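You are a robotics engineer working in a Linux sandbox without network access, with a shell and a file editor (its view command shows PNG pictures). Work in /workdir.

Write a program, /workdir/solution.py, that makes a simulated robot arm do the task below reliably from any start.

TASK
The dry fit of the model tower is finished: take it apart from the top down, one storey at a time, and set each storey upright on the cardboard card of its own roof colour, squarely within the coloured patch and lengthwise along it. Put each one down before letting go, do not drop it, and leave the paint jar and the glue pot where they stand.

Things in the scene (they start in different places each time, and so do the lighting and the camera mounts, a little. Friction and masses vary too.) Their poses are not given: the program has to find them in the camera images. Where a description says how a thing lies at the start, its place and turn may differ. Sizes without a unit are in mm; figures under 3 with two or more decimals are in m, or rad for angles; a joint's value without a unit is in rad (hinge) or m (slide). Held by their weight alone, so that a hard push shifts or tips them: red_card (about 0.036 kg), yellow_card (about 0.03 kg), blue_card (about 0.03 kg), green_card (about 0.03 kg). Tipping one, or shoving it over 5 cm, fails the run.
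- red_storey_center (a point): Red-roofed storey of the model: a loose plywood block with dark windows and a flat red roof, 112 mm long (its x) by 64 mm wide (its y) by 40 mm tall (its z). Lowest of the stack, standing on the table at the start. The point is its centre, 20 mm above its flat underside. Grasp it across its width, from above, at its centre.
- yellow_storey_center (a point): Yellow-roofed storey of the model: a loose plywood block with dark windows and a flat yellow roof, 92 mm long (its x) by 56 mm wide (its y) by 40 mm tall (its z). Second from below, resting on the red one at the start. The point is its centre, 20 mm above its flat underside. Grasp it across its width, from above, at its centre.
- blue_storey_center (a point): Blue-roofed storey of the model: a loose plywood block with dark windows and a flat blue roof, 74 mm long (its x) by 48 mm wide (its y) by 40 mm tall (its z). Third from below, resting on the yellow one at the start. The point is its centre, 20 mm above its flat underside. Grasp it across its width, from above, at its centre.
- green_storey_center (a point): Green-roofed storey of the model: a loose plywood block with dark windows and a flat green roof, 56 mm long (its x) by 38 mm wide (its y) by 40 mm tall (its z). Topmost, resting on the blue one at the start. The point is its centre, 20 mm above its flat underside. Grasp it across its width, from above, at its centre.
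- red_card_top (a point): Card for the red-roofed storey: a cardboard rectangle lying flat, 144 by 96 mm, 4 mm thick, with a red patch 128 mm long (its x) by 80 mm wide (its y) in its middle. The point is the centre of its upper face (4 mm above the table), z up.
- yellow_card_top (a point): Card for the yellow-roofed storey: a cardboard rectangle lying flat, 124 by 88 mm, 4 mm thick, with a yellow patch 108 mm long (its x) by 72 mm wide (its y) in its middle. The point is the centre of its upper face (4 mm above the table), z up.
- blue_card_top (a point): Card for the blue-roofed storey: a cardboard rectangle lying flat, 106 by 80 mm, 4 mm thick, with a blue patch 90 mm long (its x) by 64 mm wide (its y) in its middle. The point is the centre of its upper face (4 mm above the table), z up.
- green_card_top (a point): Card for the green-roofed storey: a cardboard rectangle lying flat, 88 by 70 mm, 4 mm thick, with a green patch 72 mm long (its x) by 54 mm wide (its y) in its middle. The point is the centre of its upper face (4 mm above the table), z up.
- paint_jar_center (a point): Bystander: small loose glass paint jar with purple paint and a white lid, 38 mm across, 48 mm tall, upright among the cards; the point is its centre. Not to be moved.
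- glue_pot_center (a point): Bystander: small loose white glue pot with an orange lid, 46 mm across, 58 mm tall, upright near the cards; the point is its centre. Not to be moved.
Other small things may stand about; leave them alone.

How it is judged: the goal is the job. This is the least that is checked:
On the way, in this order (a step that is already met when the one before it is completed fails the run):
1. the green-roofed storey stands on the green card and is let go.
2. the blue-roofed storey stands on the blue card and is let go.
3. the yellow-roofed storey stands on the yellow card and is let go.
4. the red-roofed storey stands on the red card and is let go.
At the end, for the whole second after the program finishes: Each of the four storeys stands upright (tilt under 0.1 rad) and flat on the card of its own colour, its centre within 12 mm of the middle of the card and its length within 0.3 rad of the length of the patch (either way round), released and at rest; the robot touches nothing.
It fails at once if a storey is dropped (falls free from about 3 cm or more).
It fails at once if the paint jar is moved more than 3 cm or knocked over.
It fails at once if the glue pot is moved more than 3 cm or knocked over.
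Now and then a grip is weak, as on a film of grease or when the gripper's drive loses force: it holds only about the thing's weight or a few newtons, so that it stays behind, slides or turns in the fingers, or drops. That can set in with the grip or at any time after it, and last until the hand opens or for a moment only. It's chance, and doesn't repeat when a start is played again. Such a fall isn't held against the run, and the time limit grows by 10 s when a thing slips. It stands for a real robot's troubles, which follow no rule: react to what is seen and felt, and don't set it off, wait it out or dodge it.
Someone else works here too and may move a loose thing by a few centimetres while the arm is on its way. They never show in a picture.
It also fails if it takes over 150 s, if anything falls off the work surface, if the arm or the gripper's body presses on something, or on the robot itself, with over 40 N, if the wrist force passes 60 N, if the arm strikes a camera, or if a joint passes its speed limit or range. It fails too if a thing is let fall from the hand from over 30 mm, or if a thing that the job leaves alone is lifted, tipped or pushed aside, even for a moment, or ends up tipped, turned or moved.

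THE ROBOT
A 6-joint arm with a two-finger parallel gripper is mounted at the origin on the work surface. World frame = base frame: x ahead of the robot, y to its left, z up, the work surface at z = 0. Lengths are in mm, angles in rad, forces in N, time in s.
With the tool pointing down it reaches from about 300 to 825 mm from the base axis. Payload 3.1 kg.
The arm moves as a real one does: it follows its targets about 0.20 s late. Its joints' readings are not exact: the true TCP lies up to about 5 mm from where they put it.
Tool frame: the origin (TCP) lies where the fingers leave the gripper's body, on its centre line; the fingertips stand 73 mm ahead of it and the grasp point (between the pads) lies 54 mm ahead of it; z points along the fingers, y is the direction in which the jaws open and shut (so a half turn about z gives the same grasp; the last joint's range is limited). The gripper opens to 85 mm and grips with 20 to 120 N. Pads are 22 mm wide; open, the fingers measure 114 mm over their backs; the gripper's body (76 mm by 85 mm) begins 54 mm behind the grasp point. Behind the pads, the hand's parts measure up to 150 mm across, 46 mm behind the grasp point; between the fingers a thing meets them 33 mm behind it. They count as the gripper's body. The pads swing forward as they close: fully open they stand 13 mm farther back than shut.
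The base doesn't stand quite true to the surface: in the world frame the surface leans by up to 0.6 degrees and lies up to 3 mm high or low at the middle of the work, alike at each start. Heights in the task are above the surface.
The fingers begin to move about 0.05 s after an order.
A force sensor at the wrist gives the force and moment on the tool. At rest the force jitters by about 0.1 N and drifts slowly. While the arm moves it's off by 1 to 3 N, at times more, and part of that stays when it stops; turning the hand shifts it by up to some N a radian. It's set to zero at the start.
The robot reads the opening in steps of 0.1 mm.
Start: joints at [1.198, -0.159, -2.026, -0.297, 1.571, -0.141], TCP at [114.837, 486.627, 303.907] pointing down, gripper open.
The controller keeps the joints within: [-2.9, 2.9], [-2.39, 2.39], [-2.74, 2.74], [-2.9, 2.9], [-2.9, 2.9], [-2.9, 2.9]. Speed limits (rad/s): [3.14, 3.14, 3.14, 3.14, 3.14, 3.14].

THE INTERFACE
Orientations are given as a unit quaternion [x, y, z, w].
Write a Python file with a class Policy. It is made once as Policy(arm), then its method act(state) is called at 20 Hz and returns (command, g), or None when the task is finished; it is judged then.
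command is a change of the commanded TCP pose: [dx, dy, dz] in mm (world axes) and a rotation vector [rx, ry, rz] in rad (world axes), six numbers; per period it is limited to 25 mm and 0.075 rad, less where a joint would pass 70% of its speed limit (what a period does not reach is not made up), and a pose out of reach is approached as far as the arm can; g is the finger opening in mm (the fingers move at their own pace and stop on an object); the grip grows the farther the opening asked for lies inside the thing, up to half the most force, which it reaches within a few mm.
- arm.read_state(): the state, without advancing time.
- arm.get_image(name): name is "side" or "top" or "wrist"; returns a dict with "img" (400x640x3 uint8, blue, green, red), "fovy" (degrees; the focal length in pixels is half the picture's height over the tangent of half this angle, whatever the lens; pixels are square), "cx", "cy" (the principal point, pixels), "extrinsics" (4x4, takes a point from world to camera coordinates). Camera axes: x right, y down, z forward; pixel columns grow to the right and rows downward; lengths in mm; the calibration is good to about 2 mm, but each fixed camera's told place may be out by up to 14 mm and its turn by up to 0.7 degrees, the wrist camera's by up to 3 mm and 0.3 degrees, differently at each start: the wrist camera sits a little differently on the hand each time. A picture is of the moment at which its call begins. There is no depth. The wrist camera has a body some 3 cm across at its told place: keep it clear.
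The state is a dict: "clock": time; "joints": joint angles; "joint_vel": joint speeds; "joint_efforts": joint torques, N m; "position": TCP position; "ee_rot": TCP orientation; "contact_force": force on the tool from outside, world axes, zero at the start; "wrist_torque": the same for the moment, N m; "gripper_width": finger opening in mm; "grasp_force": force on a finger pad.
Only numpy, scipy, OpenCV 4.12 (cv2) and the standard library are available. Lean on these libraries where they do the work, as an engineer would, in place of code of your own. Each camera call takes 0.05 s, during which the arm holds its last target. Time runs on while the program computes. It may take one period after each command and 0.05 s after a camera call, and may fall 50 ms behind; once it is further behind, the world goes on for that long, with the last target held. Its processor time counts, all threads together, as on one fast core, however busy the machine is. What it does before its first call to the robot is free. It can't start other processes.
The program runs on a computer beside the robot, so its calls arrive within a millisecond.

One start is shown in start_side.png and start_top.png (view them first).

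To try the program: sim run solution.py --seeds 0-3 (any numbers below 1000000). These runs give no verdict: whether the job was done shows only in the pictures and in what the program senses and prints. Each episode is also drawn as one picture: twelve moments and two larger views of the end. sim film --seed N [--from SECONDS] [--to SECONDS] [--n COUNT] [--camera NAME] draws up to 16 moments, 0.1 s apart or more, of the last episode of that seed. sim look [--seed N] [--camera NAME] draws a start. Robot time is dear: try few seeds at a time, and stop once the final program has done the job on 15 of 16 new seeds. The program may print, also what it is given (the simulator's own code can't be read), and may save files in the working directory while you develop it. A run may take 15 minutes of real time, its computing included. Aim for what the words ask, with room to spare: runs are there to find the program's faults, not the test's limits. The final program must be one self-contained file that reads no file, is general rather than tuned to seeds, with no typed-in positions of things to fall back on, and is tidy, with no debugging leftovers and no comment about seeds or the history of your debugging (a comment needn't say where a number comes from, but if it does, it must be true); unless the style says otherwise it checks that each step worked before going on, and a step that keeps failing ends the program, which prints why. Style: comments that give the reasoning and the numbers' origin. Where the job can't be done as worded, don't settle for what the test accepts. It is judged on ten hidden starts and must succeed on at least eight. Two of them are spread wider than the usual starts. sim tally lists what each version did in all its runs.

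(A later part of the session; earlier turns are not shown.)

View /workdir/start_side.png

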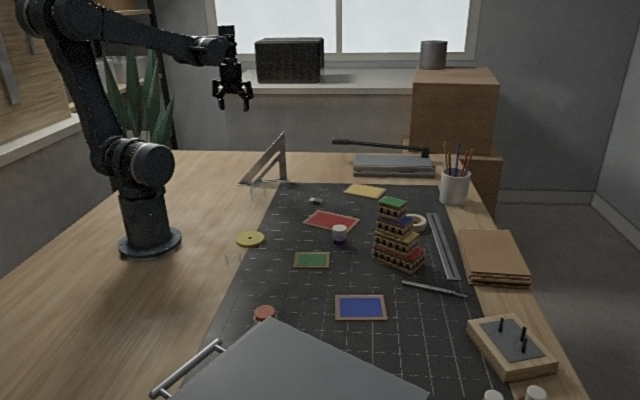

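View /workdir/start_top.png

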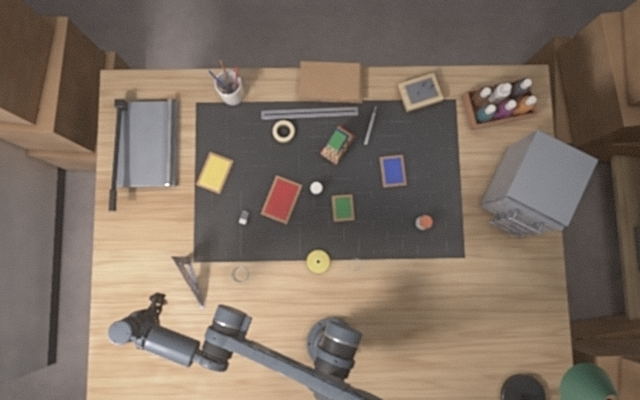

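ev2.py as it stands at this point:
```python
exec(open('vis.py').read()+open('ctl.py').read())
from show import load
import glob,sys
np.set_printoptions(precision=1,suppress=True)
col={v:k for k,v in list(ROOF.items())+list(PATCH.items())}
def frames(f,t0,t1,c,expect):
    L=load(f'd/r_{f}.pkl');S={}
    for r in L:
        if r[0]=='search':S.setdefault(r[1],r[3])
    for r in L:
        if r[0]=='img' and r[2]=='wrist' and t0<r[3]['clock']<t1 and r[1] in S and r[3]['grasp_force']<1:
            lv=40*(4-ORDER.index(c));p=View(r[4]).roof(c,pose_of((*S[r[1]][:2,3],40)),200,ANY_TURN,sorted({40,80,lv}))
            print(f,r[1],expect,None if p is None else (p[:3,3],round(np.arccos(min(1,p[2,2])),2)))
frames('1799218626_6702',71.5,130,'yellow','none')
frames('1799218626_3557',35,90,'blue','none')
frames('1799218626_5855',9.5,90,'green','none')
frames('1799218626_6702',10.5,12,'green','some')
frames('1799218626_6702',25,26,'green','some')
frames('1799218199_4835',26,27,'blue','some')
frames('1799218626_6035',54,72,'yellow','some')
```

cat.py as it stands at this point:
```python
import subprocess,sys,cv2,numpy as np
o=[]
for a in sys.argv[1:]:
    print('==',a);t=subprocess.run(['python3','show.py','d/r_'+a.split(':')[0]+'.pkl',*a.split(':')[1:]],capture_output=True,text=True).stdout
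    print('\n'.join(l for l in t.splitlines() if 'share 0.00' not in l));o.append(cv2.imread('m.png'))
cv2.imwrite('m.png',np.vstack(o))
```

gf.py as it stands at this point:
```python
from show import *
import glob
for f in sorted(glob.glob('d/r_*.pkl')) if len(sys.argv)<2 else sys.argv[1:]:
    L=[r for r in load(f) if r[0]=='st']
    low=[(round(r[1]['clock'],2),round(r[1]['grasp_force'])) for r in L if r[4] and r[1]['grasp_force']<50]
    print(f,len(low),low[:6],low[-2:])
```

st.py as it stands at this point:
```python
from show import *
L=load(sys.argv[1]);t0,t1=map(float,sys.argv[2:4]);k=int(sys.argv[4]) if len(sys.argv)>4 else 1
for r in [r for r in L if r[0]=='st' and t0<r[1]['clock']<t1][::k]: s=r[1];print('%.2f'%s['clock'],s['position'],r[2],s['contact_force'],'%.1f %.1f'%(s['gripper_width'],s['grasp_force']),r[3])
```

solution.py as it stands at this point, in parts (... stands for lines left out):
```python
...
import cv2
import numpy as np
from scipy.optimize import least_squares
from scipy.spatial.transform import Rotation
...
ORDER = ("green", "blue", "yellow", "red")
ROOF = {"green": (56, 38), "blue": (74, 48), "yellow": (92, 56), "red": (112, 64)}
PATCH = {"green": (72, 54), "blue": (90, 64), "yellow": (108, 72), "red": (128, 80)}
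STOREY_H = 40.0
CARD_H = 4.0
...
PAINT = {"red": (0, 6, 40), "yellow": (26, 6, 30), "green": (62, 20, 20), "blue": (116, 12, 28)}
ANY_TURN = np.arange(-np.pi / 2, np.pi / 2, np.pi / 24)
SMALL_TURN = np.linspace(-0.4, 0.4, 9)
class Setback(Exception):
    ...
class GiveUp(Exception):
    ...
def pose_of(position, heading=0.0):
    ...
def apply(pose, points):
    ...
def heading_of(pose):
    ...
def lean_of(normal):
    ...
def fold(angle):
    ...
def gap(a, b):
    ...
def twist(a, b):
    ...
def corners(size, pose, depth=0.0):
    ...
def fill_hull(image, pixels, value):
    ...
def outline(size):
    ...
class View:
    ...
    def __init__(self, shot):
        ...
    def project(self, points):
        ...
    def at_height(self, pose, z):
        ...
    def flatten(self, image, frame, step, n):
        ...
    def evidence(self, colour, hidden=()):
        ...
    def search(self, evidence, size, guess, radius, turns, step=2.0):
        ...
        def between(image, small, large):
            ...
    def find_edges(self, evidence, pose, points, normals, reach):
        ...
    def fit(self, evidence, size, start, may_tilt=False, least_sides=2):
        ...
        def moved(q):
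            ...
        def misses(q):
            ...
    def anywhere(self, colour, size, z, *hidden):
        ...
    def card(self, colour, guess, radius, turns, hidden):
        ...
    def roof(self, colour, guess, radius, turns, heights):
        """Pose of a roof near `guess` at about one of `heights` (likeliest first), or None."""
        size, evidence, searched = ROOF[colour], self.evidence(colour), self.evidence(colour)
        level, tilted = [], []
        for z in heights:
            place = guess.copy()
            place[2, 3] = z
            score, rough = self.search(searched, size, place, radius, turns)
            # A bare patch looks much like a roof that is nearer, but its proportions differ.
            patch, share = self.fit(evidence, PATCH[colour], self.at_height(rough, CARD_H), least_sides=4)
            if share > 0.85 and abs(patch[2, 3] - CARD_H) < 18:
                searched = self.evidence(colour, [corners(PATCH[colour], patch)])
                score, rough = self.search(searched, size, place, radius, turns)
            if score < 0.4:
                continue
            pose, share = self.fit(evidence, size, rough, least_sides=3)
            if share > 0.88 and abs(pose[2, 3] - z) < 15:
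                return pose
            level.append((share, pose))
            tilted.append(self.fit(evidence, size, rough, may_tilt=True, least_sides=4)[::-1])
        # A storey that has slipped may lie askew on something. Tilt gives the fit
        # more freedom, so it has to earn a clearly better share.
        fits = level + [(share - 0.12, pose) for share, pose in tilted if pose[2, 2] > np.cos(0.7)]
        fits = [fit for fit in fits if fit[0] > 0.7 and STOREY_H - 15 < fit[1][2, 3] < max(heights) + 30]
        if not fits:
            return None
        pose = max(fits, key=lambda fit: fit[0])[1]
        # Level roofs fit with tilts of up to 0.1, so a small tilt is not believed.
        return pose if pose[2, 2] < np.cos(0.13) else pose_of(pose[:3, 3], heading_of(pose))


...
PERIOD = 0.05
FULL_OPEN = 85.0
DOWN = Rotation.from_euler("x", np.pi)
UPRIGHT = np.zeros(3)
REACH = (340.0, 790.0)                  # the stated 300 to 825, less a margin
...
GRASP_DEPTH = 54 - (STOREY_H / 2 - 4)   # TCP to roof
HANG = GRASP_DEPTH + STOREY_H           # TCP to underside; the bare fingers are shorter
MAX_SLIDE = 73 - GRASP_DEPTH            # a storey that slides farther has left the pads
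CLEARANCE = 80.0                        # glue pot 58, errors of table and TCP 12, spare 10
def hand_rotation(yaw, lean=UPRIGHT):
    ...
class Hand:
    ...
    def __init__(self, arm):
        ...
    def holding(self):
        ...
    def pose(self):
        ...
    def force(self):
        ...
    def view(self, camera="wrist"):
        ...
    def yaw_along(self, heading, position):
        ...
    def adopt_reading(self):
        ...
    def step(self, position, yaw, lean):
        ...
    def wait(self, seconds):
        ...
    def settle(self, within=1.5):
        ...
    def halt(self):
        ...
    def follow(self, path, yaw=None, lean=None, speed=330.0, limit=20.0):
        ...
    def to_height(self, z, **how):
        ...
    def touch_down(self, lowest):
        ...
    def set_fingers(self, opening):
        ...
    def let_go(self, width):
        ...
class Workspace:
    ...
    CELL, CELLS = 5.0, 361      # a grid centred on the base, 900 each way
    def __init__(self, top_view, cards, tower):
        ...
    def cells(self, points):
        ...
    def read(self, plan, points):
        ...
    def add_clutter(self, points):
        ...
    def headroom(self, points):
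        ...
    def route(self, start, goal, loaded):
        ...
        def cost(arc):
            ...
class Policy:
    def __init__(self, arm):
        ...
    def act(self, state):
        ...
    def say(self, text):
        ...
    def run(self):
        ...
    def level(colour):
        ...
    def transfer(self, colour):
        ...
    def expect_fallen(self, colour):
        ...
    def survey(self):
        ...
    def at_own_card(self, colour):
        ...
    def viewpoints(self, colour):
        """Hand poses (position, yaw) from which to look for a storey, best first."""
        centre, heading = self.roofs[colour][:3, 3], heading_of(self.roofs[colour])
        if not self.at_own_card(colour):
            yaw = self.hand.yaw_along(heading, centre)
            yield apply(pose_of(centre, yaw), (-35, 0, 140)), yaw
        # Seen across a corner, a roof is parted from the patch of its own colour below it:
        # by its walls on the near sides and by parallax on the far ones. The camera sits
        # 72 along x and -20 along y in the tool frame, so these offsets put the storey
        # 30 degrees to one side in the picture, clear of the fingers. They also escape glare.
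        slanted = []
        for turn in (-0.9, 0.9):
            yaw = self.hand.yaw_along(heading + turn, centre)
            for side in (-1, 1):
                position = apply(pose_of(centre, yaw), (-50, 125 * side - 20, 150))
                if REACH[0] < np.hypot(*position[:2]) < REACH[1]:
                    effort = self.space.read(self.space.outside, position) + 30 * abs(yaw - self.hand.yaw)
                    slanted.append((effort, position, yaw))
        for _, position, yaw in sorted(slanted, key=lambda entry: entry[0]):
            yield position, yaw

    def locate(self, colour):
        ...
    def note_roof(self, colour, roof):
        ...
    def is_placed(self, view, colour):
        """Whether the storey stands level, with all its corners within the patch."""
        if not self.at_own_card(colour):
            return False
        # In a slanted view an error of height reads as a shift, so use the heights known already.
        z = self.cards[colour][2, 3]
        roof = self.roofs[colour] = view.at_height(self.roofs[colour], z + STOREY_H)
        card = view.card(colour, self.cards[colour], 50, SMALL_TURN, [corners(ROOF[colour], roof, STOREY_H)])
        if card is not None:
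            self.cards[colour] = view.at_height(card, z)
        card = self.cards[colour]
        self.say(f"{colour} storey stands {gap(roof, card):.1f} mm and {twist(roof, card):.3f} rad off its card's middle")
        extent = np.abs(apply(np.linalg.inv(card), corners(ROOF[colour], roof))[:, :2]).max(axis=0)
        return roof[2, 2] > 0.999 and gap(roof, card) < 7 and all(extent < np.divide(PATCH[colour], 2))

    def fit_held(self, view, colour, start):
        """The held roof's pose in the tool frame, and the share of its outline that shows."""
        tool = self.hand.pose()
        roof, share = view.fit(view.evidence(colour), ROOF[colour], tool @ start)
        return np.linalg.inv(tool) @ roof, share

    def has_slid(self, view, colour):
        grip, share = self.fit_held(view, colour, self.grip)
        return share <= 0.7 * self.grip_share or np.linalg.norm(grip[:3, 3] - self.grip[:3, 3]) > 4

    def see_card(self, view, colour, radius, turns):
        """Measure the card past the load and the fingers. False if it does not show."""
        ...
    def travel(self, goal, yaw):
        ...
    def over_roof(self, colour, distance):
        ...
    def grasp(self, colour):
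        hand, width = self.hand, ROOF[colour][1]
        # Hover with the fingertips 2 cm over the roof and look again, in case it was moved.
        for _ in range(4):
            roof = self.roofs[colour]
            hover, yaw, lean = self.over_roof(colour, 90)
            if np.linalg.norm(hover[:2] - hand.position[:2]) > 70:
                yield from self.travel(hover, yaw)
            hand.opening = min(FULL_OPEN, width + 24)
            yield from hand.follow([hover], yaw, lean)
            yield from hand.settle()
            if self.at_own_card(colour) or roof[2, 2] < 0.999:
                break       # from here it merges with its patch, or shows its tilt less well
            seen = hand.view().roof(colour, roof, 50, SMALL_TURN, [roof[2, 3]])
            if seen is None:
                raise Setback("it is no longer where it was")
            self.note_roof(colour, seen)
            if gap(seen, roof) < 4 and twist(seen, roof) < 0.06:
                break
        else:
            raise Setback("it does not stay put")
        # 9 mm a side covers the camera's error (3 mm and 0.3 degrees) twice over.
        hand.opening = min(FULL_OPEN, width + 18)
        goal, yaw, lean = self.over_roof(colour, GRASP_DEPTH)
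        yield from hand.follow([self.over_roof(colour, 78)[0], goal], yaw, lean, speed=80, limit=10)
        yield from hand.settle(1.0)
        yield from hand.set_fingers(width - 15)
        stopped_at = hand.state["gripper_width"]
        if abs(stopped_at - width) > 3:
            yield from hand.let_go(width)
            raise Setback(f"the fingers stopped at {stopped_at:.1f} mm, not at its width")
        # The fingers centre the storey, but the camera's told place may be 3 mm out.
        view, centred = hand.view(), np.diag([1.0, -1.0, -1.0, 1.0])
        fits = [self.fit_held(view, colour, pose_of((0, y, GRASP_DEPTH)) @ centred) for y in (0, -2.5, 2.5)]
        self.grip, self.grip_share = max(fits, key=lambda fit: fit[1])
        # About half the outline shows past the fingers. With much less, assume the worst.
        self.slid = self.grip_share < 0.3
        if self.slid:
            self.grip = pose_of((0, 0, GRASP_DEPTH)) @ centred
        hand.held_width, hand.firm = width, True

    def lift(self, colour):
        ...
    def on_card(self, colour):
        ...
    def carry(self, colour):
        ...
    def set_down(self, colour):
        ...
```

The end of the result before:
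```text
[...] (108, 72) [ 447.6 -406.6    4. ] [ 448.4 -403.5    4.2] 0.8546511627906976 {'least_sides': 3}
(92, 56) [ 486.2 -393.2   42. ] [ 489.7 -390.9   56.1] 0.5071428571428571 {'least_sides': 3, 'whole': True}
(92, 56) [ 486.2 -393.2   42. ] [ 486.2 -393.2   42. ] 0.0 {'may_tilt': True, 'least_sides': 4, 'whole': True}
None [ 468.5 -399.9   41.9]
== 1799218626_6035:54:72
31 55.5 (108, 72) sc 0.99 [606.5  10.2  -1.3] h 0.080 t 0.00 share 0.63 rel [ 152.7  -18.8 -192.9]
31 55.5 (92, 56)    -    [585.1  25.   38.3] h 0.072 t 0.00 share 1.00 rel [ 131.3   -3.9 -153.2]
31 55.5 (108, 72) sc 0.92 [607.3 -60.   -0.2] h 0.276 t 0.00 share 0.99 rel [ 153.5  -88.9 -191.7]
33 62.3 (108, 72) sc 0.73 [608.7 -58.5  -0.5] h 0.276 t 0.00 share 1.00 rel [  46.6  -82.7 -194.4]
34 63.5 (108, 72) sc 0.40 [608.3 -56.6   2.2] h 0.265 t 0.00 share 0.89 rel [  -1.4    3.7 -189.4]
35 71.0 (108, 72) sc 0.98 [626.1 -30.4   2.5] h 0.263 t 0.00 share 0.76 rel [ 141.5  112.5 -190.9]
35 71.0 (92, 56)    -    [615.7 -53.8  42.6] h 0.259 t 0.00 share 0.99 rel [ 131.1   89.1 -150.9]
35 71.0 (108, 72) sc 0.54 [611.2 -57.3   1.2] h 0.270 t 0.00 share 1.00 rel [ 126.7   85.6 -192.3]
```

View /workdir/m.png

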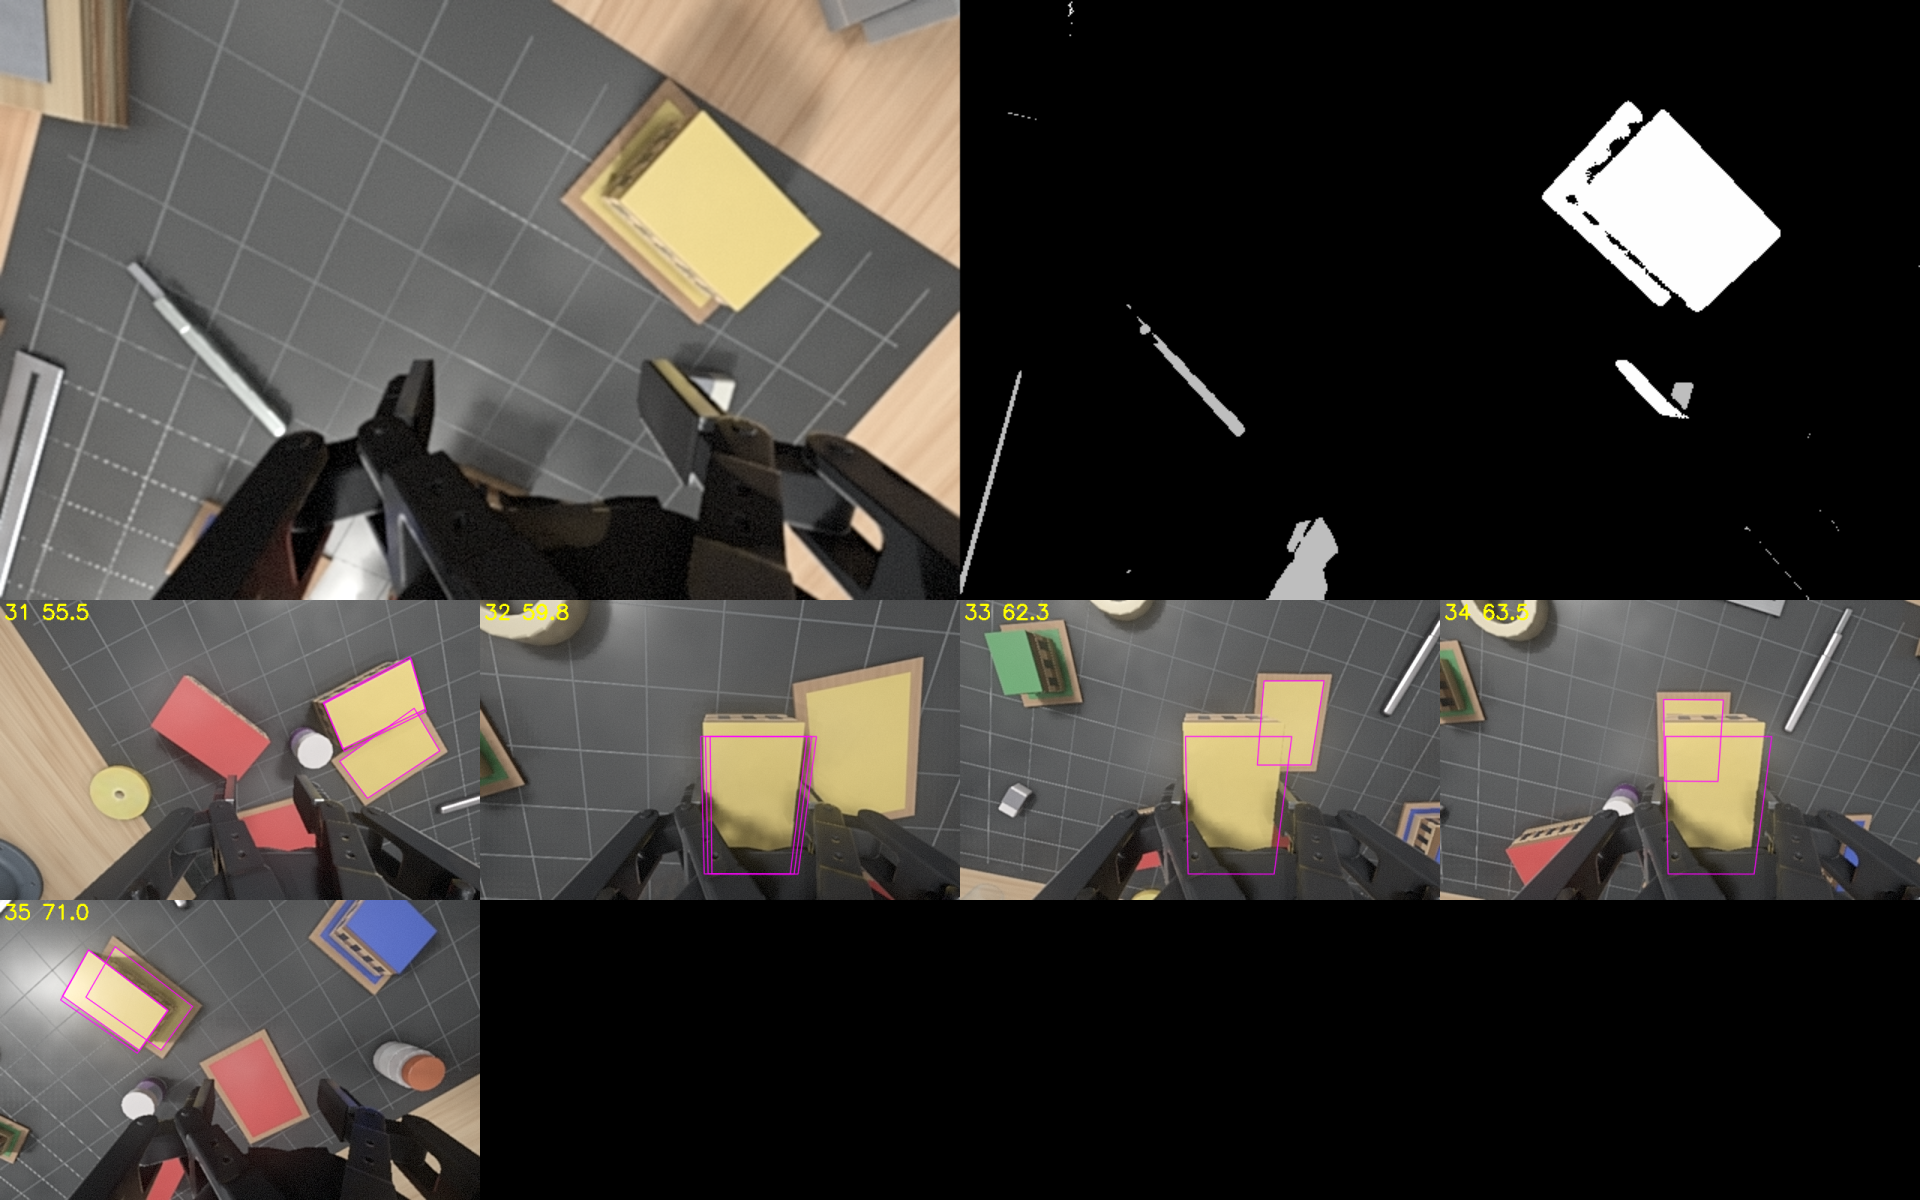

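```bash
cd /workdir; python3 - <<'E'
def rep(a,b):
    global s
    assert s.count(a)==1,a
    s=s.replace(a,b)
s=open('vis.py').read()
rep("if share > 0.85 and abs(patch","if share > 0.9 and abs(patch")
open('vis.py','w').write(s)
s=open('ctl.py').read()
rep('''        if not self.at_own_card(colour):
            return False
''','''        if gap(self.roofs[colour], self.cards[colour]) > 50 or not self.at_own_card(colour):
            return False
''')
a=s.index("        # The fingers centre the storey, but");b=s.index("    def lift(")
s=s[:a]+'''        self.measure_grip(colour)
        hand.held_width, hand.firm = width, True

'''+s[b:]
rep('''    def has_slid(self''','''    def measure_grip(self, colour):
        """See how a storey just grasped sits in the hand."""
        view = self.hand.view()
        centred = pose_of((0, 0, GRASP_DEPTH)) @ np.diag([1.0, -1.0, -1.0, 1.0])
        # A fit reaches some 3 mm from its start, and the camera's told place may be as far out.
        for x, y in ((0, 0), (0, -2.5), (0, 2.5), (4, 0), (-4, 0)):
            self.grip, self.grip_share = self.fit_held(view, colour, pose_of((x, y, 0)) @ centred)
            if self.grip_share > 0.42:      # about half the outline shows past the fingers
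                self.slid = False
                return
        # Unseen, it is taken to be centred, and handled as warily as if it had slid.
        self.grip, self.slid = centred, True

    def has_slid(self''')
open('ctl.py','w').write(s)
E
cat vis.py ctl.py > solution.py; cat solution.py dbg.py > dev.py; python3 ev2.py | grep -v 'none None'; cat ctl.py; sim run dev.py --seeds 17-20
```

```text
1799218626_6702 6 some (array([416.8, 130.1,  48.2]), np.float64(0.17))
1799218626_6702 12 some (array([392.6, 172.6,  49.5]), np.float64(0.0))
1799218199_4835 14 some (array([594.4, 207.2,  44.7]), np.float64(0.0))
1799218626_6035 31 some (array([585.1,  25. ,  38.4]), np.float64(0.0))
1799218626_6035 35 some (array([615.7, -53.8,  42.6]), np.float64(0.0))


# ---- The hand ----
PERIOD = 0.05
FULL_OPEN = 85.0
DOWN = Rotation.from_euler("x", np.pi)
UPRIGHT = np.zeros(3)
REACH = (340.0, 790.0)                  # the stated 300 to 825, less a margin
# The grasp point (54 ahead of the TCP) goes 4 above the storey's centre, which
# keeps the fingertips (at most 73 ahead) 5 or more clear of what it stands on.
GRASP_DEPTH = 54 - (STOREY_H / 2 - 4)   # TCP to roof
HANG = GRASP_DEPTH + STOREY_H           # TCP to underside; the bare fingers are shorter
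MAX_SLIDE = 73 - GRASP_DEPTH            # a storey that slides farther has left the pads
CLEARANCE = 80.0                        # glue pot 58, errors of table and TCP 12, spare 10


def hand_rotation(yaw, lean=UPRIGHT):
    return Rotation.from_rotvec(lean) * Rotation.from_euler("z", yaw) * DOWN


class Hand:
    """Motion and sensing. Methods that take time are generators of commands."""

    def __init__(self, arm):
        self.arm = arm
        self.state = None
        self.position, self.yaw, self.lean = np.zeros(3), 0.0, UPRIGHT      # as commanded
        self.opening = FULL_OPEN
        self.held_width = None      # set while a storey is in the fingers
        self.firm = True            # false once the pad force has faltered in this grip

    @property
    def holding(self):
        return self.held_width is not None

    def pose(self):
        pose = pose_of(self.state["position"])
        pose[:3, :3] = Rotation.from_quat(self.state["ee_rot"]).as_matrix()
        return pose

    def force(self):
        return np.array(self.state["contact_force"])

    def view(self, camera="wrist"):
        self.state = self.arm.read_state()
        return View(self.arm.get_image(camera))

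    def yaw_along(self, heading, position):
        """Of the two yaws along `heading`, the one with the camera away from the base.

        That keeps the last joint within about a quarter turn of its middle. Near the
        border between the two, the hand keeps the one it is at rather than spin round.
        """
        azimuth = np.arctan2(position[1], position[0])
        nearest = self.yaw + fold(heading - self.yaw)
        return nearest if abs(nearest - azimuth) < 1.9 else azimuth + fold(heading - azimuth)

    def adopt_reading(self):
        """Take the measured pose for the commanded one, which the arm does not report."""
        turned = Rotation.from_quat(self.state["ee_rot"]) * DOWN.inv()
        self.position = np.array(self.state["position"], float)
        self.lean = lean_of(turned.apply((0, 0, 1)))
        yaw = (Rotation.from_rotvec(-self.lean) * turned).as_rotvec()[2]
        self.yaw += (yaw - self.yaw + np.pi) % (2 * np.pi) - np.pi

    def step(self, position, yaw, lean):
        """Command one period, then feel whether the grip is still good."""
        turn = hand_rotation(yaw, lean) * hand_rotation(self.yaw, self.lean).inv()
        command = np.r_[position - self.position, turn.as_rotvec()]
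        self.position, self.yaw, self.lean = np.array(position, float), yaw, lean
        yield command, self.opening
        if self.holding and self.state["gripper_width"] < self.held_width - 5:
            self.held_width = None
            raise Setback("it slipped out of the fingers")
        if self.holding and self.firm and self.state["grasp_force"] < 30:       # half the usual 60
            self.firm = False
            raise Setback("the grip went weak")

    def wait(self, seconds):
        for _ in range(round(seconds / PERIOD)):
            yield from self.step(self.position, self.yaw, self.lean)

    def settle(self, within=1.5):
        """Wait for the arm to catch up. If it rests elsewhere, our tally of commands was off."""
        for _ in range(30):
            askew = Rotation.from_quat(self.state["ee_rot"]) * hand_rotation(self.yaw, self.lean).inv()
            arrived = np.linalg.norm(self.state["position"] - self.position) < within and askew.magnitude() < 0.02
            if arrived and np.abs(self.state["joint_vel"]).max() < 0.04:
                return
            yield from self.wait(PERIOD)
        self.adopt_reading()

    def halt(self):
        """Take back the part of the command that the lagging arm has not yet carried out."""
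        target = np.array(self.state["position"], float)
        while (distance := np.linalg.norm(target - self.position)) > 0.01:
            position = self.position + (target - self.position) * min(1, 20 / distance)
            yield from self.step(position, self.yaw, self.lean)
        yield from self.wait(0.3)

    def follow(self, path, yaw=None, lean=None, speed=330.0, limit=20.0):
        """Move along a polyline with a smooth start and stop; halt if the force changes by `limit`."""
        path = np.vstack([self.position, path])
        arc = np.r_[0, np.cumsum(np.linalg.norm(np.diff(path, axis=0), axis=1))]
        yaw0, lean0, rest = self.yaw, self.lean, self.force()
        turn = 0.0 if yaw is None else yaw - yaw0
        tip = UPRIGHT if lean is None else lean - lean0
        swing = np.arctan2(path[-1, 1], path[-1, 0]) - np.arctan2(path[0, 1], path[0, 0])
        # A smoothstep peaks at 1.5 times its mean speed and at 6 L / T^2 of acceleration, here
        # under 0.1 g. Part of a command is lost if the tool turns faster than 1.5 rad/s or a
        # joint than 2.2; the last joint takes up the turn less the swing of the base.
        duration = max(1.5 * arc[-1] / speed, np.sqrt(6 * arc[-1] / 900), PERIOD,
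                       1.5 * (abs(turn) + 2 * np.linalg.norm(tip)) / 1.2, 1.5 * abs(turn - swing) / 1.5)
        for t in np.linspace(0, 1, int(np.ceil(duration / PERIOD)) + 1)[1:]:
            s = t * t * (3 - 2 * t)
            point = np.array([np.interp(s * arc[-1], arc, column) for column in path.T])
            yield from self.step(point, yaw0 + s * turn, lean0 + s * tip)
            if np.linalg.norm(self.force() - rest) > limit:
                yield from self.halt()
                raise Setback("the hand met something")

    def to_height(self, z, **how):
        yield from self.follow([np.r_[self.position[:2], z]], **how)

    def touch_down(self, lowest):
        """Sink until the upward force has grown by 3 N. True if that came before height `lowest`.

        The sensor's offset depends on past motion, so it is read afresh at rest.
        At 14 mm/s the 0.2 s lag is under 3 mm, and the arm was measured to give
        about 1 mm per 5 N, so the load peaks at some 15 N.
        """
        yield from self.settle()
        rest = self.force()[2]
        while self.position[2] > lowest:
            if self.force()[2] - rest > 3:
                yield from self.step(np.r_[self.position[:2], self.state["position"][2] + 1], self.yaw, self.lean)
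                return True
            yield from self.step(self.position - (0, 0, 14 * PERIOD), self.yaw, self.lean)
        return False

    def set_fingers(self, opening):
        """Order an opening and wait until the fingers have stopped."""
        self.opening = min(opening, FULL_OPEN)
        yield from self.wait(0.15)
        for _ in range(20):
            before = self.state["gripper_width"]
            yield from self.wait(0.1)
            if abs(self.state["gripper_width"] - before) < 0.3:
                return

    def let_go(self, width):
        """Open 8 mm a side, little enough to miss the neighbours, and draw the fingers off."""
        self.held_width = None
        yield from self.set_fingers(width + 16)
        if self.state["gripper_width"] < width + 6:
            raise GiveUp("the fingers do not open")
        away = Rotation.from_rotvec(self.lean).apply((0, 0, MAX_SLIDE + 20))
        yield from self.follow([self.position + away], speed=200)


class Workspace:
    """A plan of the table: where the hand may travel, and how high."""

    CELL, CELLS = 5.0, 361      # a grid centred on the base, 900 each way

    def __init__(self, top_view, cards, tower):
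        self.tower = tower                      # pose of the stack's uppermost roof
        self.tower_height = tower[2, 3]
        # The work area spans the cards and the tower. Tall things stand around it.
        beyond = np.ones((self.CELLS, self.CELLS), np.uint8)
        fill_hull(beyond, self.cells(np.array([pose[:2, 3] for pose in (tower, *cards.values())])), 0)
        self.outside = cv2.distanceTransform(beyond, cv2.DIST_L2, 3) * self.CELL
        # Clutter is whatever is clearly brighter than the dark mat, other than a card.
        value = top_view.flatten(top_view.value, pose_of((0, 0, STOREY_H / 2)), self.CELL, self.CELLS)
        bright = np.uint8(value > 1.6 * np.median(value[self.outside < 80]))
        for colour, card in cards.items():
            fill_hull(bright, self.cells(corners(np.add(PATCH[colour], 36), card)), 0)
        self.clutter = cv2.morphologyEx(bright, cv2.MORPH_OPEN, np.ones((3, 3)))    # drops the grid lines

    def cells(self, points):
        return np.clip(np.rint(points[..., :2] / self.CELL + self.CELLS // 2), 0, self.CELLS - 1).astype(int)

    def read(self, plan, points):
        cols, rows = self.cells(points).T
        return plan[rows, cols]

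    def add_clutter(self, points):
        fill_hull(self.clutter, self.cells(points), 1)

    def headroom(self, points):
        """Height that everything on the hand must stay above when it travels over `points`."""
        # 140: the half diagonals of the tower's upper storeys and of the load (54 each), and 3 cm.
        near_tower = np.interp(np.linalg.norm(points[..., :2] - self.tower[:2, 3], axis=-1), (140, 220), (1, 0))
        # Outside the work area the pictures show a set square and pencils, about 17 cm tall.
        return CLEARANCE + np.maximum(near_tower * max(0.0, self.tower_height + 20 - CLEARANCE),
                                      np.interp(self.read(self.outside, points), (60, 130), (0, 120)))

    def route(self, start, goal, loaded):
        """The best of a fan of arcs: short, within reach and, if loaded, not over other things."""
        s = np.linspace(0, 1, 40)[:, None]
        across = np.array([start[1] - goal[1], goal[0] - start[0]])
        room = cv2.distanceTransform(1 - self.clutter, cv2.DIST_L2, 3) * self.CELL

        def cost(arc):
            radius = np.linalg.norm(arc, axis=1)
            weight = 1 + np.maximum(0, REACH[0] - radius) + np.maximum(0, radius - REACH[1])
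            if loaded:
                weight += np.interp(self.read(room, arc), (20, 90), (6, 0))
                weight += np.maximum(0, self.read(self.outside, arc) - 50) / 3
            return np.linalg.norm(np.diff(arc, axis=0), axis=1) @ weight[1:]

        return min((start + s * (goal - start) + 4 * bow * s * (1 - s) * across
                    for bow in np.linspace(-0.4, 0.4, 17)), key=cost)


class Policy:
    def __init__(self, arm):
        self.hand = Hand(arm)
        self.space = None
        self.parking = None         # the start pose, from which the arm hides nothing from the top camera
        self.cards = {}             # colour -> pose of the patch
        self.roofs = {}             # colour -> pose of the roof, as last seen or expected
        self.grip = None            # pose of the held roof in the tool frame
        self.grip_share = 0.0       # how much of its outline showed when it was grasped
        self.slid = False           # the held storey may hang lower than `grip` says
        self.job = self.run()

    def act(self, state):
        self.hand.state = state
        return next(self.job, None)

    def say(self, text):
        print(f"[{self.hand.state['clock']:5.1f} s] {text}")

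    # ---- The job ----

    def run(self):
        try:
            self.hand.adopt_reading()
            self.survey()
            for colour in ORDER:
                tower = self.space.tower
                self.roofs[colour] = pose_of((*tower[:2, 3], self.level(colour)), heading_of(tower))
                yield from self.transfer(colour)
            # Things can be moved behind our back, so go round once more while there is
            # time to put one right (some 20 s) within the 150 s.
            for colour in ORDER[:-1]:
                if self.hand.state["clock"] < 120:
                    yield from self.transfer(colour)
            self.say("done: each storey was seen standing on its card")
        except (GiveUp, Setback) as reason:
            self.say(f"stopping: {reason}")

    @staticmethod
    def level(colour):
        """Height of a storey's roof while it is part of the tower."""
        return STOREY_H * (len(ORDER) - ORDER.index(colour))

    def transfer(self, colour):
        """Work on one storey until a look confirms that it stands true on its card."""
        for _ in range(9):
            try:
                if not self.hand.holding:
                    view = yield from self.locate(colour)
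                    if self.is_placed(view, colour):
                        return
                    yield from self.grasp(colour)
                    yield from self.lift(colour)
                yield from self.carry(colour)
                yield from self.set_down(colour)
            except Setback as reason:
                self.say(f"{colour} storey: {reason}")
                if self.grip is not None and not self.hand.holding:
                    self.expect_fallen(colour)
        raise GiveUp(f"the {colour} storey is still not on its card after repeated tries")

    def expect_fallen(self, colour):
        """A lost storey lies about under the hand: on the table, or back on the tower."""
        self.grip = None
        self.roofs[colour] = pose_of((*self.hand.state["position"][:2], STOREY_H), self.hand.yaw)
        self.space.tower_height = self.level(colour)

    # ---- Seeing ----

    def survey(self):
        """Rough places (good to some 3 cm) of the cards and the tower, from the top camera."""
        view = self.hand.view("top")
        self.parking = self.hand.position, self.hand.yaw
        spot = view.anywhere
        cards = self.cards = {colour: spot(colour, PATCH[colour], CARD_H) for colour in ORDER}
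        # From this far the green roof and the green patch look alike. The roof is
        # the one with the red and blue ledges of the lower storeys around it.
        greens = cards["green"], spot("green", PATCH["green"], CARD_H, corners(PATCH["green"], cards["green"]))
        ledges = sum(np.float32(view.evidence(c, [corners(np.add(PATCH[c], 16), cards[c])]) == 1)
                     for c in ("red", "blue"))
        cards["green"] = min(greens, key=lambda pose: view.flatten(ledges, pose, 4.0, 35).sum())
        tower = spot("green", ROOF["green"], self.level("green"), corners(PATCH["green"], cards["green"]))
< truncated lines 303-331 >
...in."""
        others = sorted({STOREY_H, 2 * STOREY_H, self.level(colour)})   # on the table, a storey, the tower
        for ask_top_camera in (False, True):
            if ask_top_camera:
                yield from self.travel(*self.parking)
                self.roofs[colour] = self.hand.view("top").anywhere(
                    colour, ROOF[colour], STOREY_H, corners(np.add(PATCH[colour], 30), self.cards[colour]))
            guess = self.roofs[colour]
            heights = [guess[2, 3]] + [z for z in others if abs(z - guess[2, 3]) > 15]
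            for count, (position, yaw) in enumerate(self.viewpoints(colour)):
                yield from self.travel(position, yaw)
                view = self.hand.view()
                roof = view.roof(colour, guess, 200 if count else 100, ANY_TURN, heights)
                if roof is not None:
                    self.note_roof(colour, roof)
                    return view
        raise GiveUp(f"the {colour} storey is not to be seen standing roof up; it may have tumbled")

    def note_roof(self, colour, roof):
        self.roofs[colour] = roof
        if abs(roof[2, 3] - self.level(colour)) < 15 and gap(roof, self.space.tower) < 100:
            self.space.tower = roof

    def is_placed(self, view, colour):
        """Whether the storey stands level, with all its corners within the patch."""
        if gap(self.roofs[colour], self.cards[colour]) > 50 or not self.at_own_card(colour):
            return False
        # In a slanted view an error of height reads as a shift, so use the heights known already.
        z = self.cards[colour][2, 3]
        roof = self.roofs[colour] = view.at_height(self.roofs[colour], z + STOREY_H)
        card = view.card(colour, self.cards[colour], 50, SMALL_TURN, [corners(ROOF[colour], roof, STOREY_H)])
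        if card is not None:
            self.cards[colour] = view.at_height(card, z)
        card = self.cards[colour]
        self.say(f"{colour} storey stands {gap(roof, card):.1f} mm and {twist(roof, card):.3f} rad off its card's middle")
        extent = np.abs(apply(np.linalg.inv(card), corners(ROOF[colour], roof))[:, :2]).max(axis=0)
        return roof[2, 2] > 0.999 and gap(roof, card) < 5 and all(extent < np.divide(PATCH[colour], 2))

    def fit_held(self, view, colour, start):
        """The held roof's pose in the tool frame, and the share of its outline that shows."""
        tool = self.hand.pose()
        roof, share = view.fit(view.evidence(colour), ROOF[colour], tool @ start)
        return np.linalg.inv(tool) @ roof, share

    def measure_grip(self, colour):
        """See how a storey just grasped sits in the hand."""
        view = self.hand.view()
        centred = pose_of((0, 0, GRASP_DEPTH)) @ np.diag([1.0, -1.0, -1.0, 1.0])
        # A fit reaches some 3 mm from its start, and the camera's told place may be as far out.
        for x, y in ((0, 0), (0, -2.5), (0, 2.5), (4, 0), (-4, 0)):
            self.grip, self.grip_share = self.fit_held(view, colour, pose_of((x, y, 0)) @ centred)
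            if self.grip_share > 0.42:      # about half the outline shows past the fingers
                self.slid = False
                return
        # Unseen, it is taken to be centred, and handled as warily as if it had slid.
        self.grip, self.slid = centred, True

    def has_slid(self, view, colour):
        grip, share = self.fit_held(view, colour, self.grip)
        return share <= 0.7 * self.grip_share or np.linalg.norm(grip[:3, 3] - self.grip[:3, 3]) > 4

    def see_card(self, view, colour, radius, turns):
        """Measure the card past the load and the fingers. False if it does not show."""
        tool = self.hand.pose()
        load = corners(ROOF[colour], tool @ self.grip, STOREY_H + MAX_SLIDE * self.slid)
        fingers = corners((120, 300), tool @ pose_of((-46, 0, 73)))     # all behind the pads' front edges
        card = view.card(colour, self.cards[colour], radius, turns, [load, fingers])
        if card is not None:
            self.cards[colour] = card
        return card is not None

    # ---- Moving ----

    def travel(self, goal, yaw):
        """Go to `goal`, or to the safe height above it."""
        hand = self.hand
        hang = HANG + (MAX_SLIDE if hand.holding and self.slid else 0)
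        safe = self.space.headroom(hand.position) + hang
        if hand.position[2] < safe - 5:
            yield from hand.to_height(safe)
        xy = self.space.route(hand.position[:2], goal[:2], hand.holding)
        z = np.maximum(np.linspace(hand.position[2], goal[2], len(xy)), self.space.headroom(xy) + hang)
        yield from hand.follow(np.c_[xy, z], yaw, UPRIGHT, speed=280 if hand.holding else 330)
        yield from hand.settle(3)

    def over_roof(self, colour, distance):
        """TCP position, yaw and lean square to a roof, `distance` above its centre."""
        roof = self.roofs[colour]
        lean = lean_of(roof[:3, 2])
        x, y, _ = Rotation.from_rotvec(-lean).apply(roof[:3, 0])
        return roof[:3, 3] + distance * roof[:3, 2], self.hand.yaw_along(np.arctan2(y, x), roof[:3, 3]), lean

    def grasp(self, colour):
        hand, width = self.hand, ROOF[colour][1]
        # Hover with the fingertips 2 cm over the roof and look again, in case it was moved.
        for _ in range(4):
            roof = self.roofs[colour]
            hover, yaw, lean = self.over_roof(colour, 90)
            if np.linalg.norm(hover[:2] - hand.position[:2]) > 70:
                yield from self.travel(hover, yaw)
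            hand.opening = min(FULL_OPEN, width + 24)
            yield from hand.follow([hover], yaw, lean)
            yield from hand.settle()
            if self.at_own_card(colour) or roof[2, 2] < 0.999:
                break       # from here it merges with its patch, or shows its tilt less well
            seen = hand.view().roof(colour, roof, 50, SMALL_TURN, [roof[2, 3]])
            if seen is None:
                raise Setback("it is no longer where it was")
            self.note_roof(colour, seen)
            if gap(seen, roof) < 4 and twist(seen, roof) < 0.06:
                break
        else:
            raise Setback("it does not stay put")
        # 9 mm a side covers the camera's error (3 mm and 0.3 degrees) twice over.
        hand.opening = min(FULL_OPEN, width + 18)
        goal, yaw, lean = self.over_roof(colour, GRASP_DEPTH)
        yield from hand.follow([self.over_roof(colour, 78)[0], goal], yaw, lean, speed=80, limit=10)
        yield from hand.settle(1.0)
        yield from hand.set_fingers(width - 15)
        stopped_at = hand.state["gripper_width"]
        if abs(stopped_at - width) > 3:
            yield from hand.let_go(width)
            raise Setback(f"the fingers stopped at {stopped_at:.1f} mm, not at its width")
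        self.measure_grip(colour)
        hand.held_width, hand.firm = width, True

    def lift(self, colour):
        """Raise the storey 2 cm and see that it came along; if not, put it back to grasp it anew."""
        hand = self.hand
        start = hand.position[2]
        try:
            yield from hand.to_height(start + 20, speed=80)
            yield from hand.settle(3)
            if not self.slid and self.has_slid(hand.view(), colour):
                raise Setback("it did not come up with the hand")
        except Setback:
            hand.held_width = self.grip = None
            yield from hand.halt()
            yield from hand.touch_down(start - 1)
            yield from hand.let_go(ROOF[colour][1])
            raise
        self.space.tower_height = min(self.space.tower_height, self.level(colour) - STOREY_H)

    def on_card(self, colour):
        """TCP position and yaw at which the held storey stands true on its card."""
        card = self.cards[colour]
        yaw = self.hand.yaw_along(heading_of(card), card[:3, 3])      # the pads hold the storey square
        return card[:3, 3] + (0, 0, STOREY_H) - hand_rotation(yaw).apply(self.grip[:3, 3]), yaw

    def carry(self, colour):
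        """Bring the storey to just above its card, following the card if it is moved."""
        hand = self.hand
        if not hand.firm:
            yield from hand.settle(3)
            self.slid |= self.has_slid(hand.view(), colour)
        # First stop short of the card or beside it, where the load does not hide it;
        # by choice within the work area, and then on the way.
        goal, yaw = self.on_card(colour)
        stops = sorted(apply(pose_of(goal, yaw), [(-65, 0, 76), (-20, 90, 76), (-20, -110, 76)]),
                       key=lambda stop: 4 * self.space.read(self.space.outside, stop)
                       + np.linalg.norm(stop - hand.position))
        for stop in (*stops, apply(pose_of(goal, yaw), (-65, 0, 200))):
            yield from self.travel(stop, yaw)
            view = hand.view()
            self.slid |= self.has_slid(view, colour)
            if self.see_card(view, colour, 90, ANY_TURN):
                break
        else:
            raise GiveUp(f"cannot find the {colour} card")
        for _ in range(3):
            goal, yaw = self.on_card(colour)
            yield from self.travel(goal, yaw)
            view = hand.view()
            self.slid |= self.has_slid(view, colour)
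            self.see_card(view, colour, 40, SMALL_TURN)
            if np.linalg.norm(self.on_card(colour)[0][:2] - goal[:2]) < 10:
                break

    def set_down(self, colour):
        """Lower the storey until the card is felt to bear it, then let go."""
        hand = self.hand
        goal, yaw = self.on_card(colour)
        # Card and grip are each measured to about 3 mm in height: creep from 12 mm up.
        margin = 12 + (MAX_SLIDE if self.slid else 0)
        try:
            yield from hand.follow([np.r_[goal[:2], goal[2] + 60], goal + (0, 0, margin)], yaw, speed=110, limit=10)
            yield from hand.settle()
            # The far end of the patch still shows: enough to follow a last small move of
            # the card. After a larger one, the look that follows the release will tell.
            if not self.slid and self.see_card(hand.view(), colour, 30, SMALL_TURN):
                latest, yaw = self.on_card(colour)
                if np.linalg.norm(latest[:2] - goal[:2]) > 1.5:
                    yield from hand.follow([np.r_[latest[:2], hand.position[2]]], yaw, speed=80, limit=10)
        except Setback as reason:
            if not hand.holding:
                raise
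            self.say(f"{colour} storey: {reason}; feeling for the card from here")
            hand.firm = False
            yield from hand.halt()
            yield from hand.to_height(hand.position[2] + 4)     # off the card, if it is on it already
        hand.firm = False       # from here on a weak grip changes nothing
        if not (yield from hand.touch_down(goal[2] - 18)):
            raise Setback("it did not meet the card")
        if hand.position[2] > goal[2] + MAX_SLIDE + 10:
            raise Setback("something is in the way on the card")
        yield from hand.wait(0.15)
        roof = hand.pose() @ self.grip
        self.roofs[colour] = pose_of((*roof[:2, 3], self.cards[colour][2, 3] + STOREY_H), heading_of(roof))
        self.space.add_clutter(corners(ROOF[colour], roof))
        self.grip = None
        yield from hand.let_go(ROOF[colour][1])
seed 17: ran (66.51 s, 0.46 s of it while the program computed)
  peaks (forces smoothed over 0.04 s; joint_speed as a share of its limit): {'wrist_N': 8.03, 'joint_speed': 0.45}
  printed:
    d/r_1799219305_6783.pkl
    [ 16.6 s] green storey stands 0.6 mm and 0.001 rad off its card's middle
    [ 31.8 s] blue storey stands 0.7 mm and 0.006 rad off its card's middle
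    [ 45.1 s] yellow storey stands 0.3 mm and 0.001 rad off its card's middle
    [ 58.8 s] red storey stands 1.9 mm and 0.004 rad off its card's middle
    [ 60.3 s] green storey stands 0.7 mm and 0.018 rad off its card's middle
    [ 63.6 s] blue storey stands 0.8 mm and 0.008 rad off its card's middle
    [ 65.2 s] yellow storey stands 0.3 mm and 0.001 rad off its card's middle
    [ 65.2 s] done: each storey was seen standing on its card
seed 18: ran (73.14 s, 0.39 s of it while the program computed)
  peaks (forces smoothed over 0.04 s; joint_speed as a share of its limit): {'wrist_N': 11.39, 'joint_speed': 0.48}; upsets: ['green_card was moved 35 mm at 10.0 s']
  printed:
    d/r_1799219305_5876.pkl
    [ 17.1 s] green storey stands 0.8 mm and 0.006 rad off its card's middle
    [ 33.3 s] blue storey stands 0.6 mm and 0.009 rad off its card's middle
    [ 50.8 s] yellow storey stands 0.2 mm and 0.009 rad off its card's middle
    [ 66.8 s] red storey stands 0.5 mm and 0.010 rad off its card's middle
    [ 68.1 s] green storey stands 0.8 mm and 0.005 rad off its card's middle
    [ 70.5 s] blue storey stands 0.7 mm and 0.003 rad off its card's middle
    [ 71.8 s] yellow storey stands 0.1 mm and 0.006 rad off its card's middle
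    [ 71.8 s] done: each storey was seen standing on its card
seed 19: ran (70.93 s, 0.28 s of it while the program computed)
  peaks (forces smoothed over 0.04 s; joint_speed as a share of its limit): {'wrist_N': 8.84, 'joint_speed': 0.44}
  printed:
    d/r_1799219305_4449.pkl
    [ 18.0 s] green storey stands 1.0 mm and 0.032 rad off its card's middle
    [ 32.4 s] blue storey stands 0.1 mm and 0.003 rad off its card's middle
    [ 49.3 s] yellow storey stands 3.9 mm and 0.005 rad off its card's middle
    [ 63.5 s] red storey stands 1.2 mm and 0.014 rad off its card's middle
    [ 65.2 s] green storey stands 1.0 mm and 0.018 rad off its card's middle
    [ 67.0 s] blue storey stands 0.4 mm and 0.003 rad off its card's middle
    [ 69.6 s] yellow storey stands 4.2 mm and 0.004 rad off its card's middle
    [ 69.6 s] done: each storey was seen standing on its card
seed 20: ran (65.78 s, 0.47 s of it while the program computed)
  peaks (forces smoothed over 0.04 s; joint_speed as a share of its limit): {'wrist_N': 11.03, 'joint_speed': 0.44}; upsets: ['green_card was moved 26 mm at 5.2 s']
  printed:
    d/r_1799219305_1494.pkl
    [ 16.1 s] green storey stands 1.2 mm and 0.002 rad off its card's middle
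    [ 29.7 s] blue storey stands 1.0 mm and 0.002 rad off its card's middle
    [ 43.7 s] yellow storey stands 0.6 mm and 0.002 rad off its card's middle
    [ 58.6 s] red storey stands 1.2 mm and 0.008 rad off its card's middle
    [ 60.2 s] green storey stands 0.7 mm and 0.013 rad off its card's middle
    [ 62.6 s] blue storey stands 0.8 mm and 0.001 rad off its card's middle
    [ 64.4 s] yellow storey stands 0.6 mm and 0.003 rad off its card's middle
    [ 64.4 s] done: each storey was seen standing on its card
seed 17 drawn, picture: /workdir/pics/film_22_17.png
seed 18 drawn, picture: /workdir/pics/film_22_18.png
seed 19 drawn, picture: /workdir/pics/film_22_19.png
seed 20 drawn, picture: /workdir/pics/film_22_20.png
4 run
```

```bash
cd /workdir; python3 cat.py 1799219305_4449:36:50; python3 gf.py d/r_1799219305*; python3 st.py d/r_1799219305_4449.pkl 43.5 47.5 3; python3 st.py d/r_1799219305_4449.pkl 69 72 4
```

View /workdir/m.png

```text
== 1799219305_4449:36:50
20 37.1 (92, 56)    -    [ 518.  -193.2   75.5] h -1.140 t 0.00 share 0.62 rel [  0.2   0.7 -40.4]
21 37.8 (92, 56)    -    [ 516.9 -191.7   92.1] h -1.140 t 0.00 share 0.61 rel [  0.    0.8 -40.6]
22 40.1 (92, 56)    -    [ 551.8 -325.7  121.2] h 0.004 t 0.00 share 0.59 rel [ -0.6   0.6 -40.8]
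22 40.1 (108, 72) sc 0.54 [ 570.5 -409.8    4. ] h 1.516 t 0.00 share 0.71 rel [  18.1  -83.5 -158.1]
23 42.5 (92, 56)    -    [ 570.5 -409.3  117.2] h 1.521 t 0.00 share 0.60 rel [  0.6   0.8 -40.7]
23 42.5 (108, 72) sc 0.37 [ 570.8 -416.2    4. ] h 1.517 t 0.00 share 0.79 rel [   0.8   -6.  -153.9]
24 43.7 (108, 72) sc 0.32 [ 539.2 -414.6    4. ] h 1.514 t 0.00 share 0.93 rel [-31.4   2.3 -93.7]
25 49.3 (108, 72) sc 1.02 [ 522.6 -428.    -4.3] h 1.521 t 0.00 share 0.78 rel [ -49.7 -122.9 -199.7]
25 49.3 (92, 56)    -    [ 538.9 -413.9   37.5] h 1.518 t 0.00 share 1.00 rel [ -33.4 -108.8 -157.9]
25 49.3 (108, 72) sc 0.43 [ 571.2 -411.3    4. ] h 1.515 t 0.00 share 0.48 rel [  -1.  -106.2 -191.3]
d/r_1799219305_1494.pkl 0 [] []
d/r_1799219305_4449.pkl 0 [] []
d/r_1799219305_5876.pkl 0 [] []
d/r_1799219305_6783.pkl 0 [] []
43.53 [ 570.6 -417.   100.3] [ 570.2 -416.8   96.4] [-0.7 -1.7 -1.3] 55.1 65.7 41
43.68 [ 570.5 -417.    97.7] [ 569.6 -416.8   96.4] [-0.7 -1.9 -1.1] 55.1 65.7 41
43.88 [ 570.2 -416.7   96.8] [ 562.  -416.4   96.4] [-0.4 -1.8 -0.7] 55.1 65.7 41
44.03 [ 564.8 -415.7   91.4] [ 550.5 -415.9   96.4] [-0.3 -2.  -1.8] 55.1 65.7 41
44.18 [ 556.  -415.7   92.7] [ 541.  -415.4   96.4] [ 0.1 -1.8 -0.6] 55.1 65.7 41
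44.33 [ 546.4 -415.7   95. ] [ 538.6 -415.3   96.4] [-0.3 -1.6 -1.5] 55.1 65.7 41
44.48 [ 540.7 -415.5   96. ] [ 538.6 -415.3   96.4] [-0.7 -1.7 -1.2] 55.1 65.7 41
44.63 [ 539.2 -415.2   96.3] [ 538.6 -415.3   95. ] [-0.8 -1.8 -1.2] 55.1 65.7 41
44.78 [ 538.9 -415.2   96.2] [ 538.6 -415.3   92.9] [-0.5 -1.9 -1.3] 55.1 65.7 41
44.93 [ 539.1 -415.5   96.8] [ 538.6 -415.3   90.8] [-0.4 -1.8 -0.9] 55.1 65.7 41
45.08 [ 539.4 -415.9   96.4] [ 538.6 -415.3   88.7] [-0.7 -2.  -0.7] 55.1 65.6 41
45.23 [ 539.1 -415.6   92.4] [ 538.6 -415.3   86.6] [-0.6 -1.7 -1.1] 55.1 65.7 41
45.38 [ 538.7 -415.2   88.5] [ 538.6 -415.3   84.5] [-0.5 -2.  -1.3] 55.1 65.7 41
45.53 [ 538.7 -415.2   86. ] [ 538.6 -415.3   82.4] [-0.8 -2.  -1. ] 55.1 65.7 41
45.68 [ 538.7 -415.2   83.8] [ 538.6 -415.3   80.3] [-0.6 -1.8 -1.3] 55.1 65.7 41
45.83 [ 538.7 -415.3   81.7] [ 538.6 -415.3   78.2] [-0.6 -1.9 -0.9] 55.1 65.7 41
45.98 [ 538.8 -415.3   79.6] [ 538.6 -415.3   76.1] [-0.7 -2.1 -1.3] 55.1 65.7 41
46.13 [ 538.7 -415.3   77.8] [ 538.6 -415.3   74. ] [-0.7 -2.  -0.1] 55.1 65.7 41
46.28 [ 539.  -415.9   77.7] [ 538.6 -415.3   78.7] [-1.9  0.2  7.9] 55.1 66.9 41
46.43 [ 539.  -415.9   77.7] [ 538.6 -415.3   78.7] [-1.8  0.3  8.1] 55.1 66.9 72
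46.58 [ 538.5 -415.3   76.6] [ 538.6 -415.3   78.7] [-0.2 -1.8  0.9] 71.9 0.0 72
46.73 [ 538.2 -414.9   75.8] [ 538.6 -415.3   79.7] [-0.3 -2.   0.7] 72.0 0.0 72
46.88 [ 538.1 -414.7   76.7] [ 538.6 -415.3   91.2] [-0.9 -1.9 -0.4] 72.0 0.0 72
47.03 [ 538.  -414.7   84. ] [ 538.6 -415.3  109.4] [-1.1 -1.7 -0.8] 72.0 0.0 72
47.18 [ 537.6 -414.2   98. ] [ 538.6 -415.3  126.3] [-0.6 -2.2 -0.3] 72.0 0.0 72
47.33 [ 537.6 -414.3  114.9] [ 538.6 -415.3  133.7] [-0.4 -1.6  0.4] 72.0 0.0 72
47.48 [ 538.4 -415.   128.5] [ 538.6 -415.3  140. ] [-1.1 -1.6  0.5] 72.0 0.0 72
69.03 [ 563.5 -263.5  194.3] [ 572.3 -294.4  194. ] [ 0.8 -1.3  0.3] 79.9 0.0 80
69.23 [ 568.6 -290.5  194.3] [ 573.7 -299.9  194. ] [ 1.  -2.1  0.5] 79.9 0.0 80
69.43 [ 570.3 -302.1  194.2] [ 573.7 -299.9  194. ] [ 0.2 -1.7  0.1] 79.9 0.0 80
```

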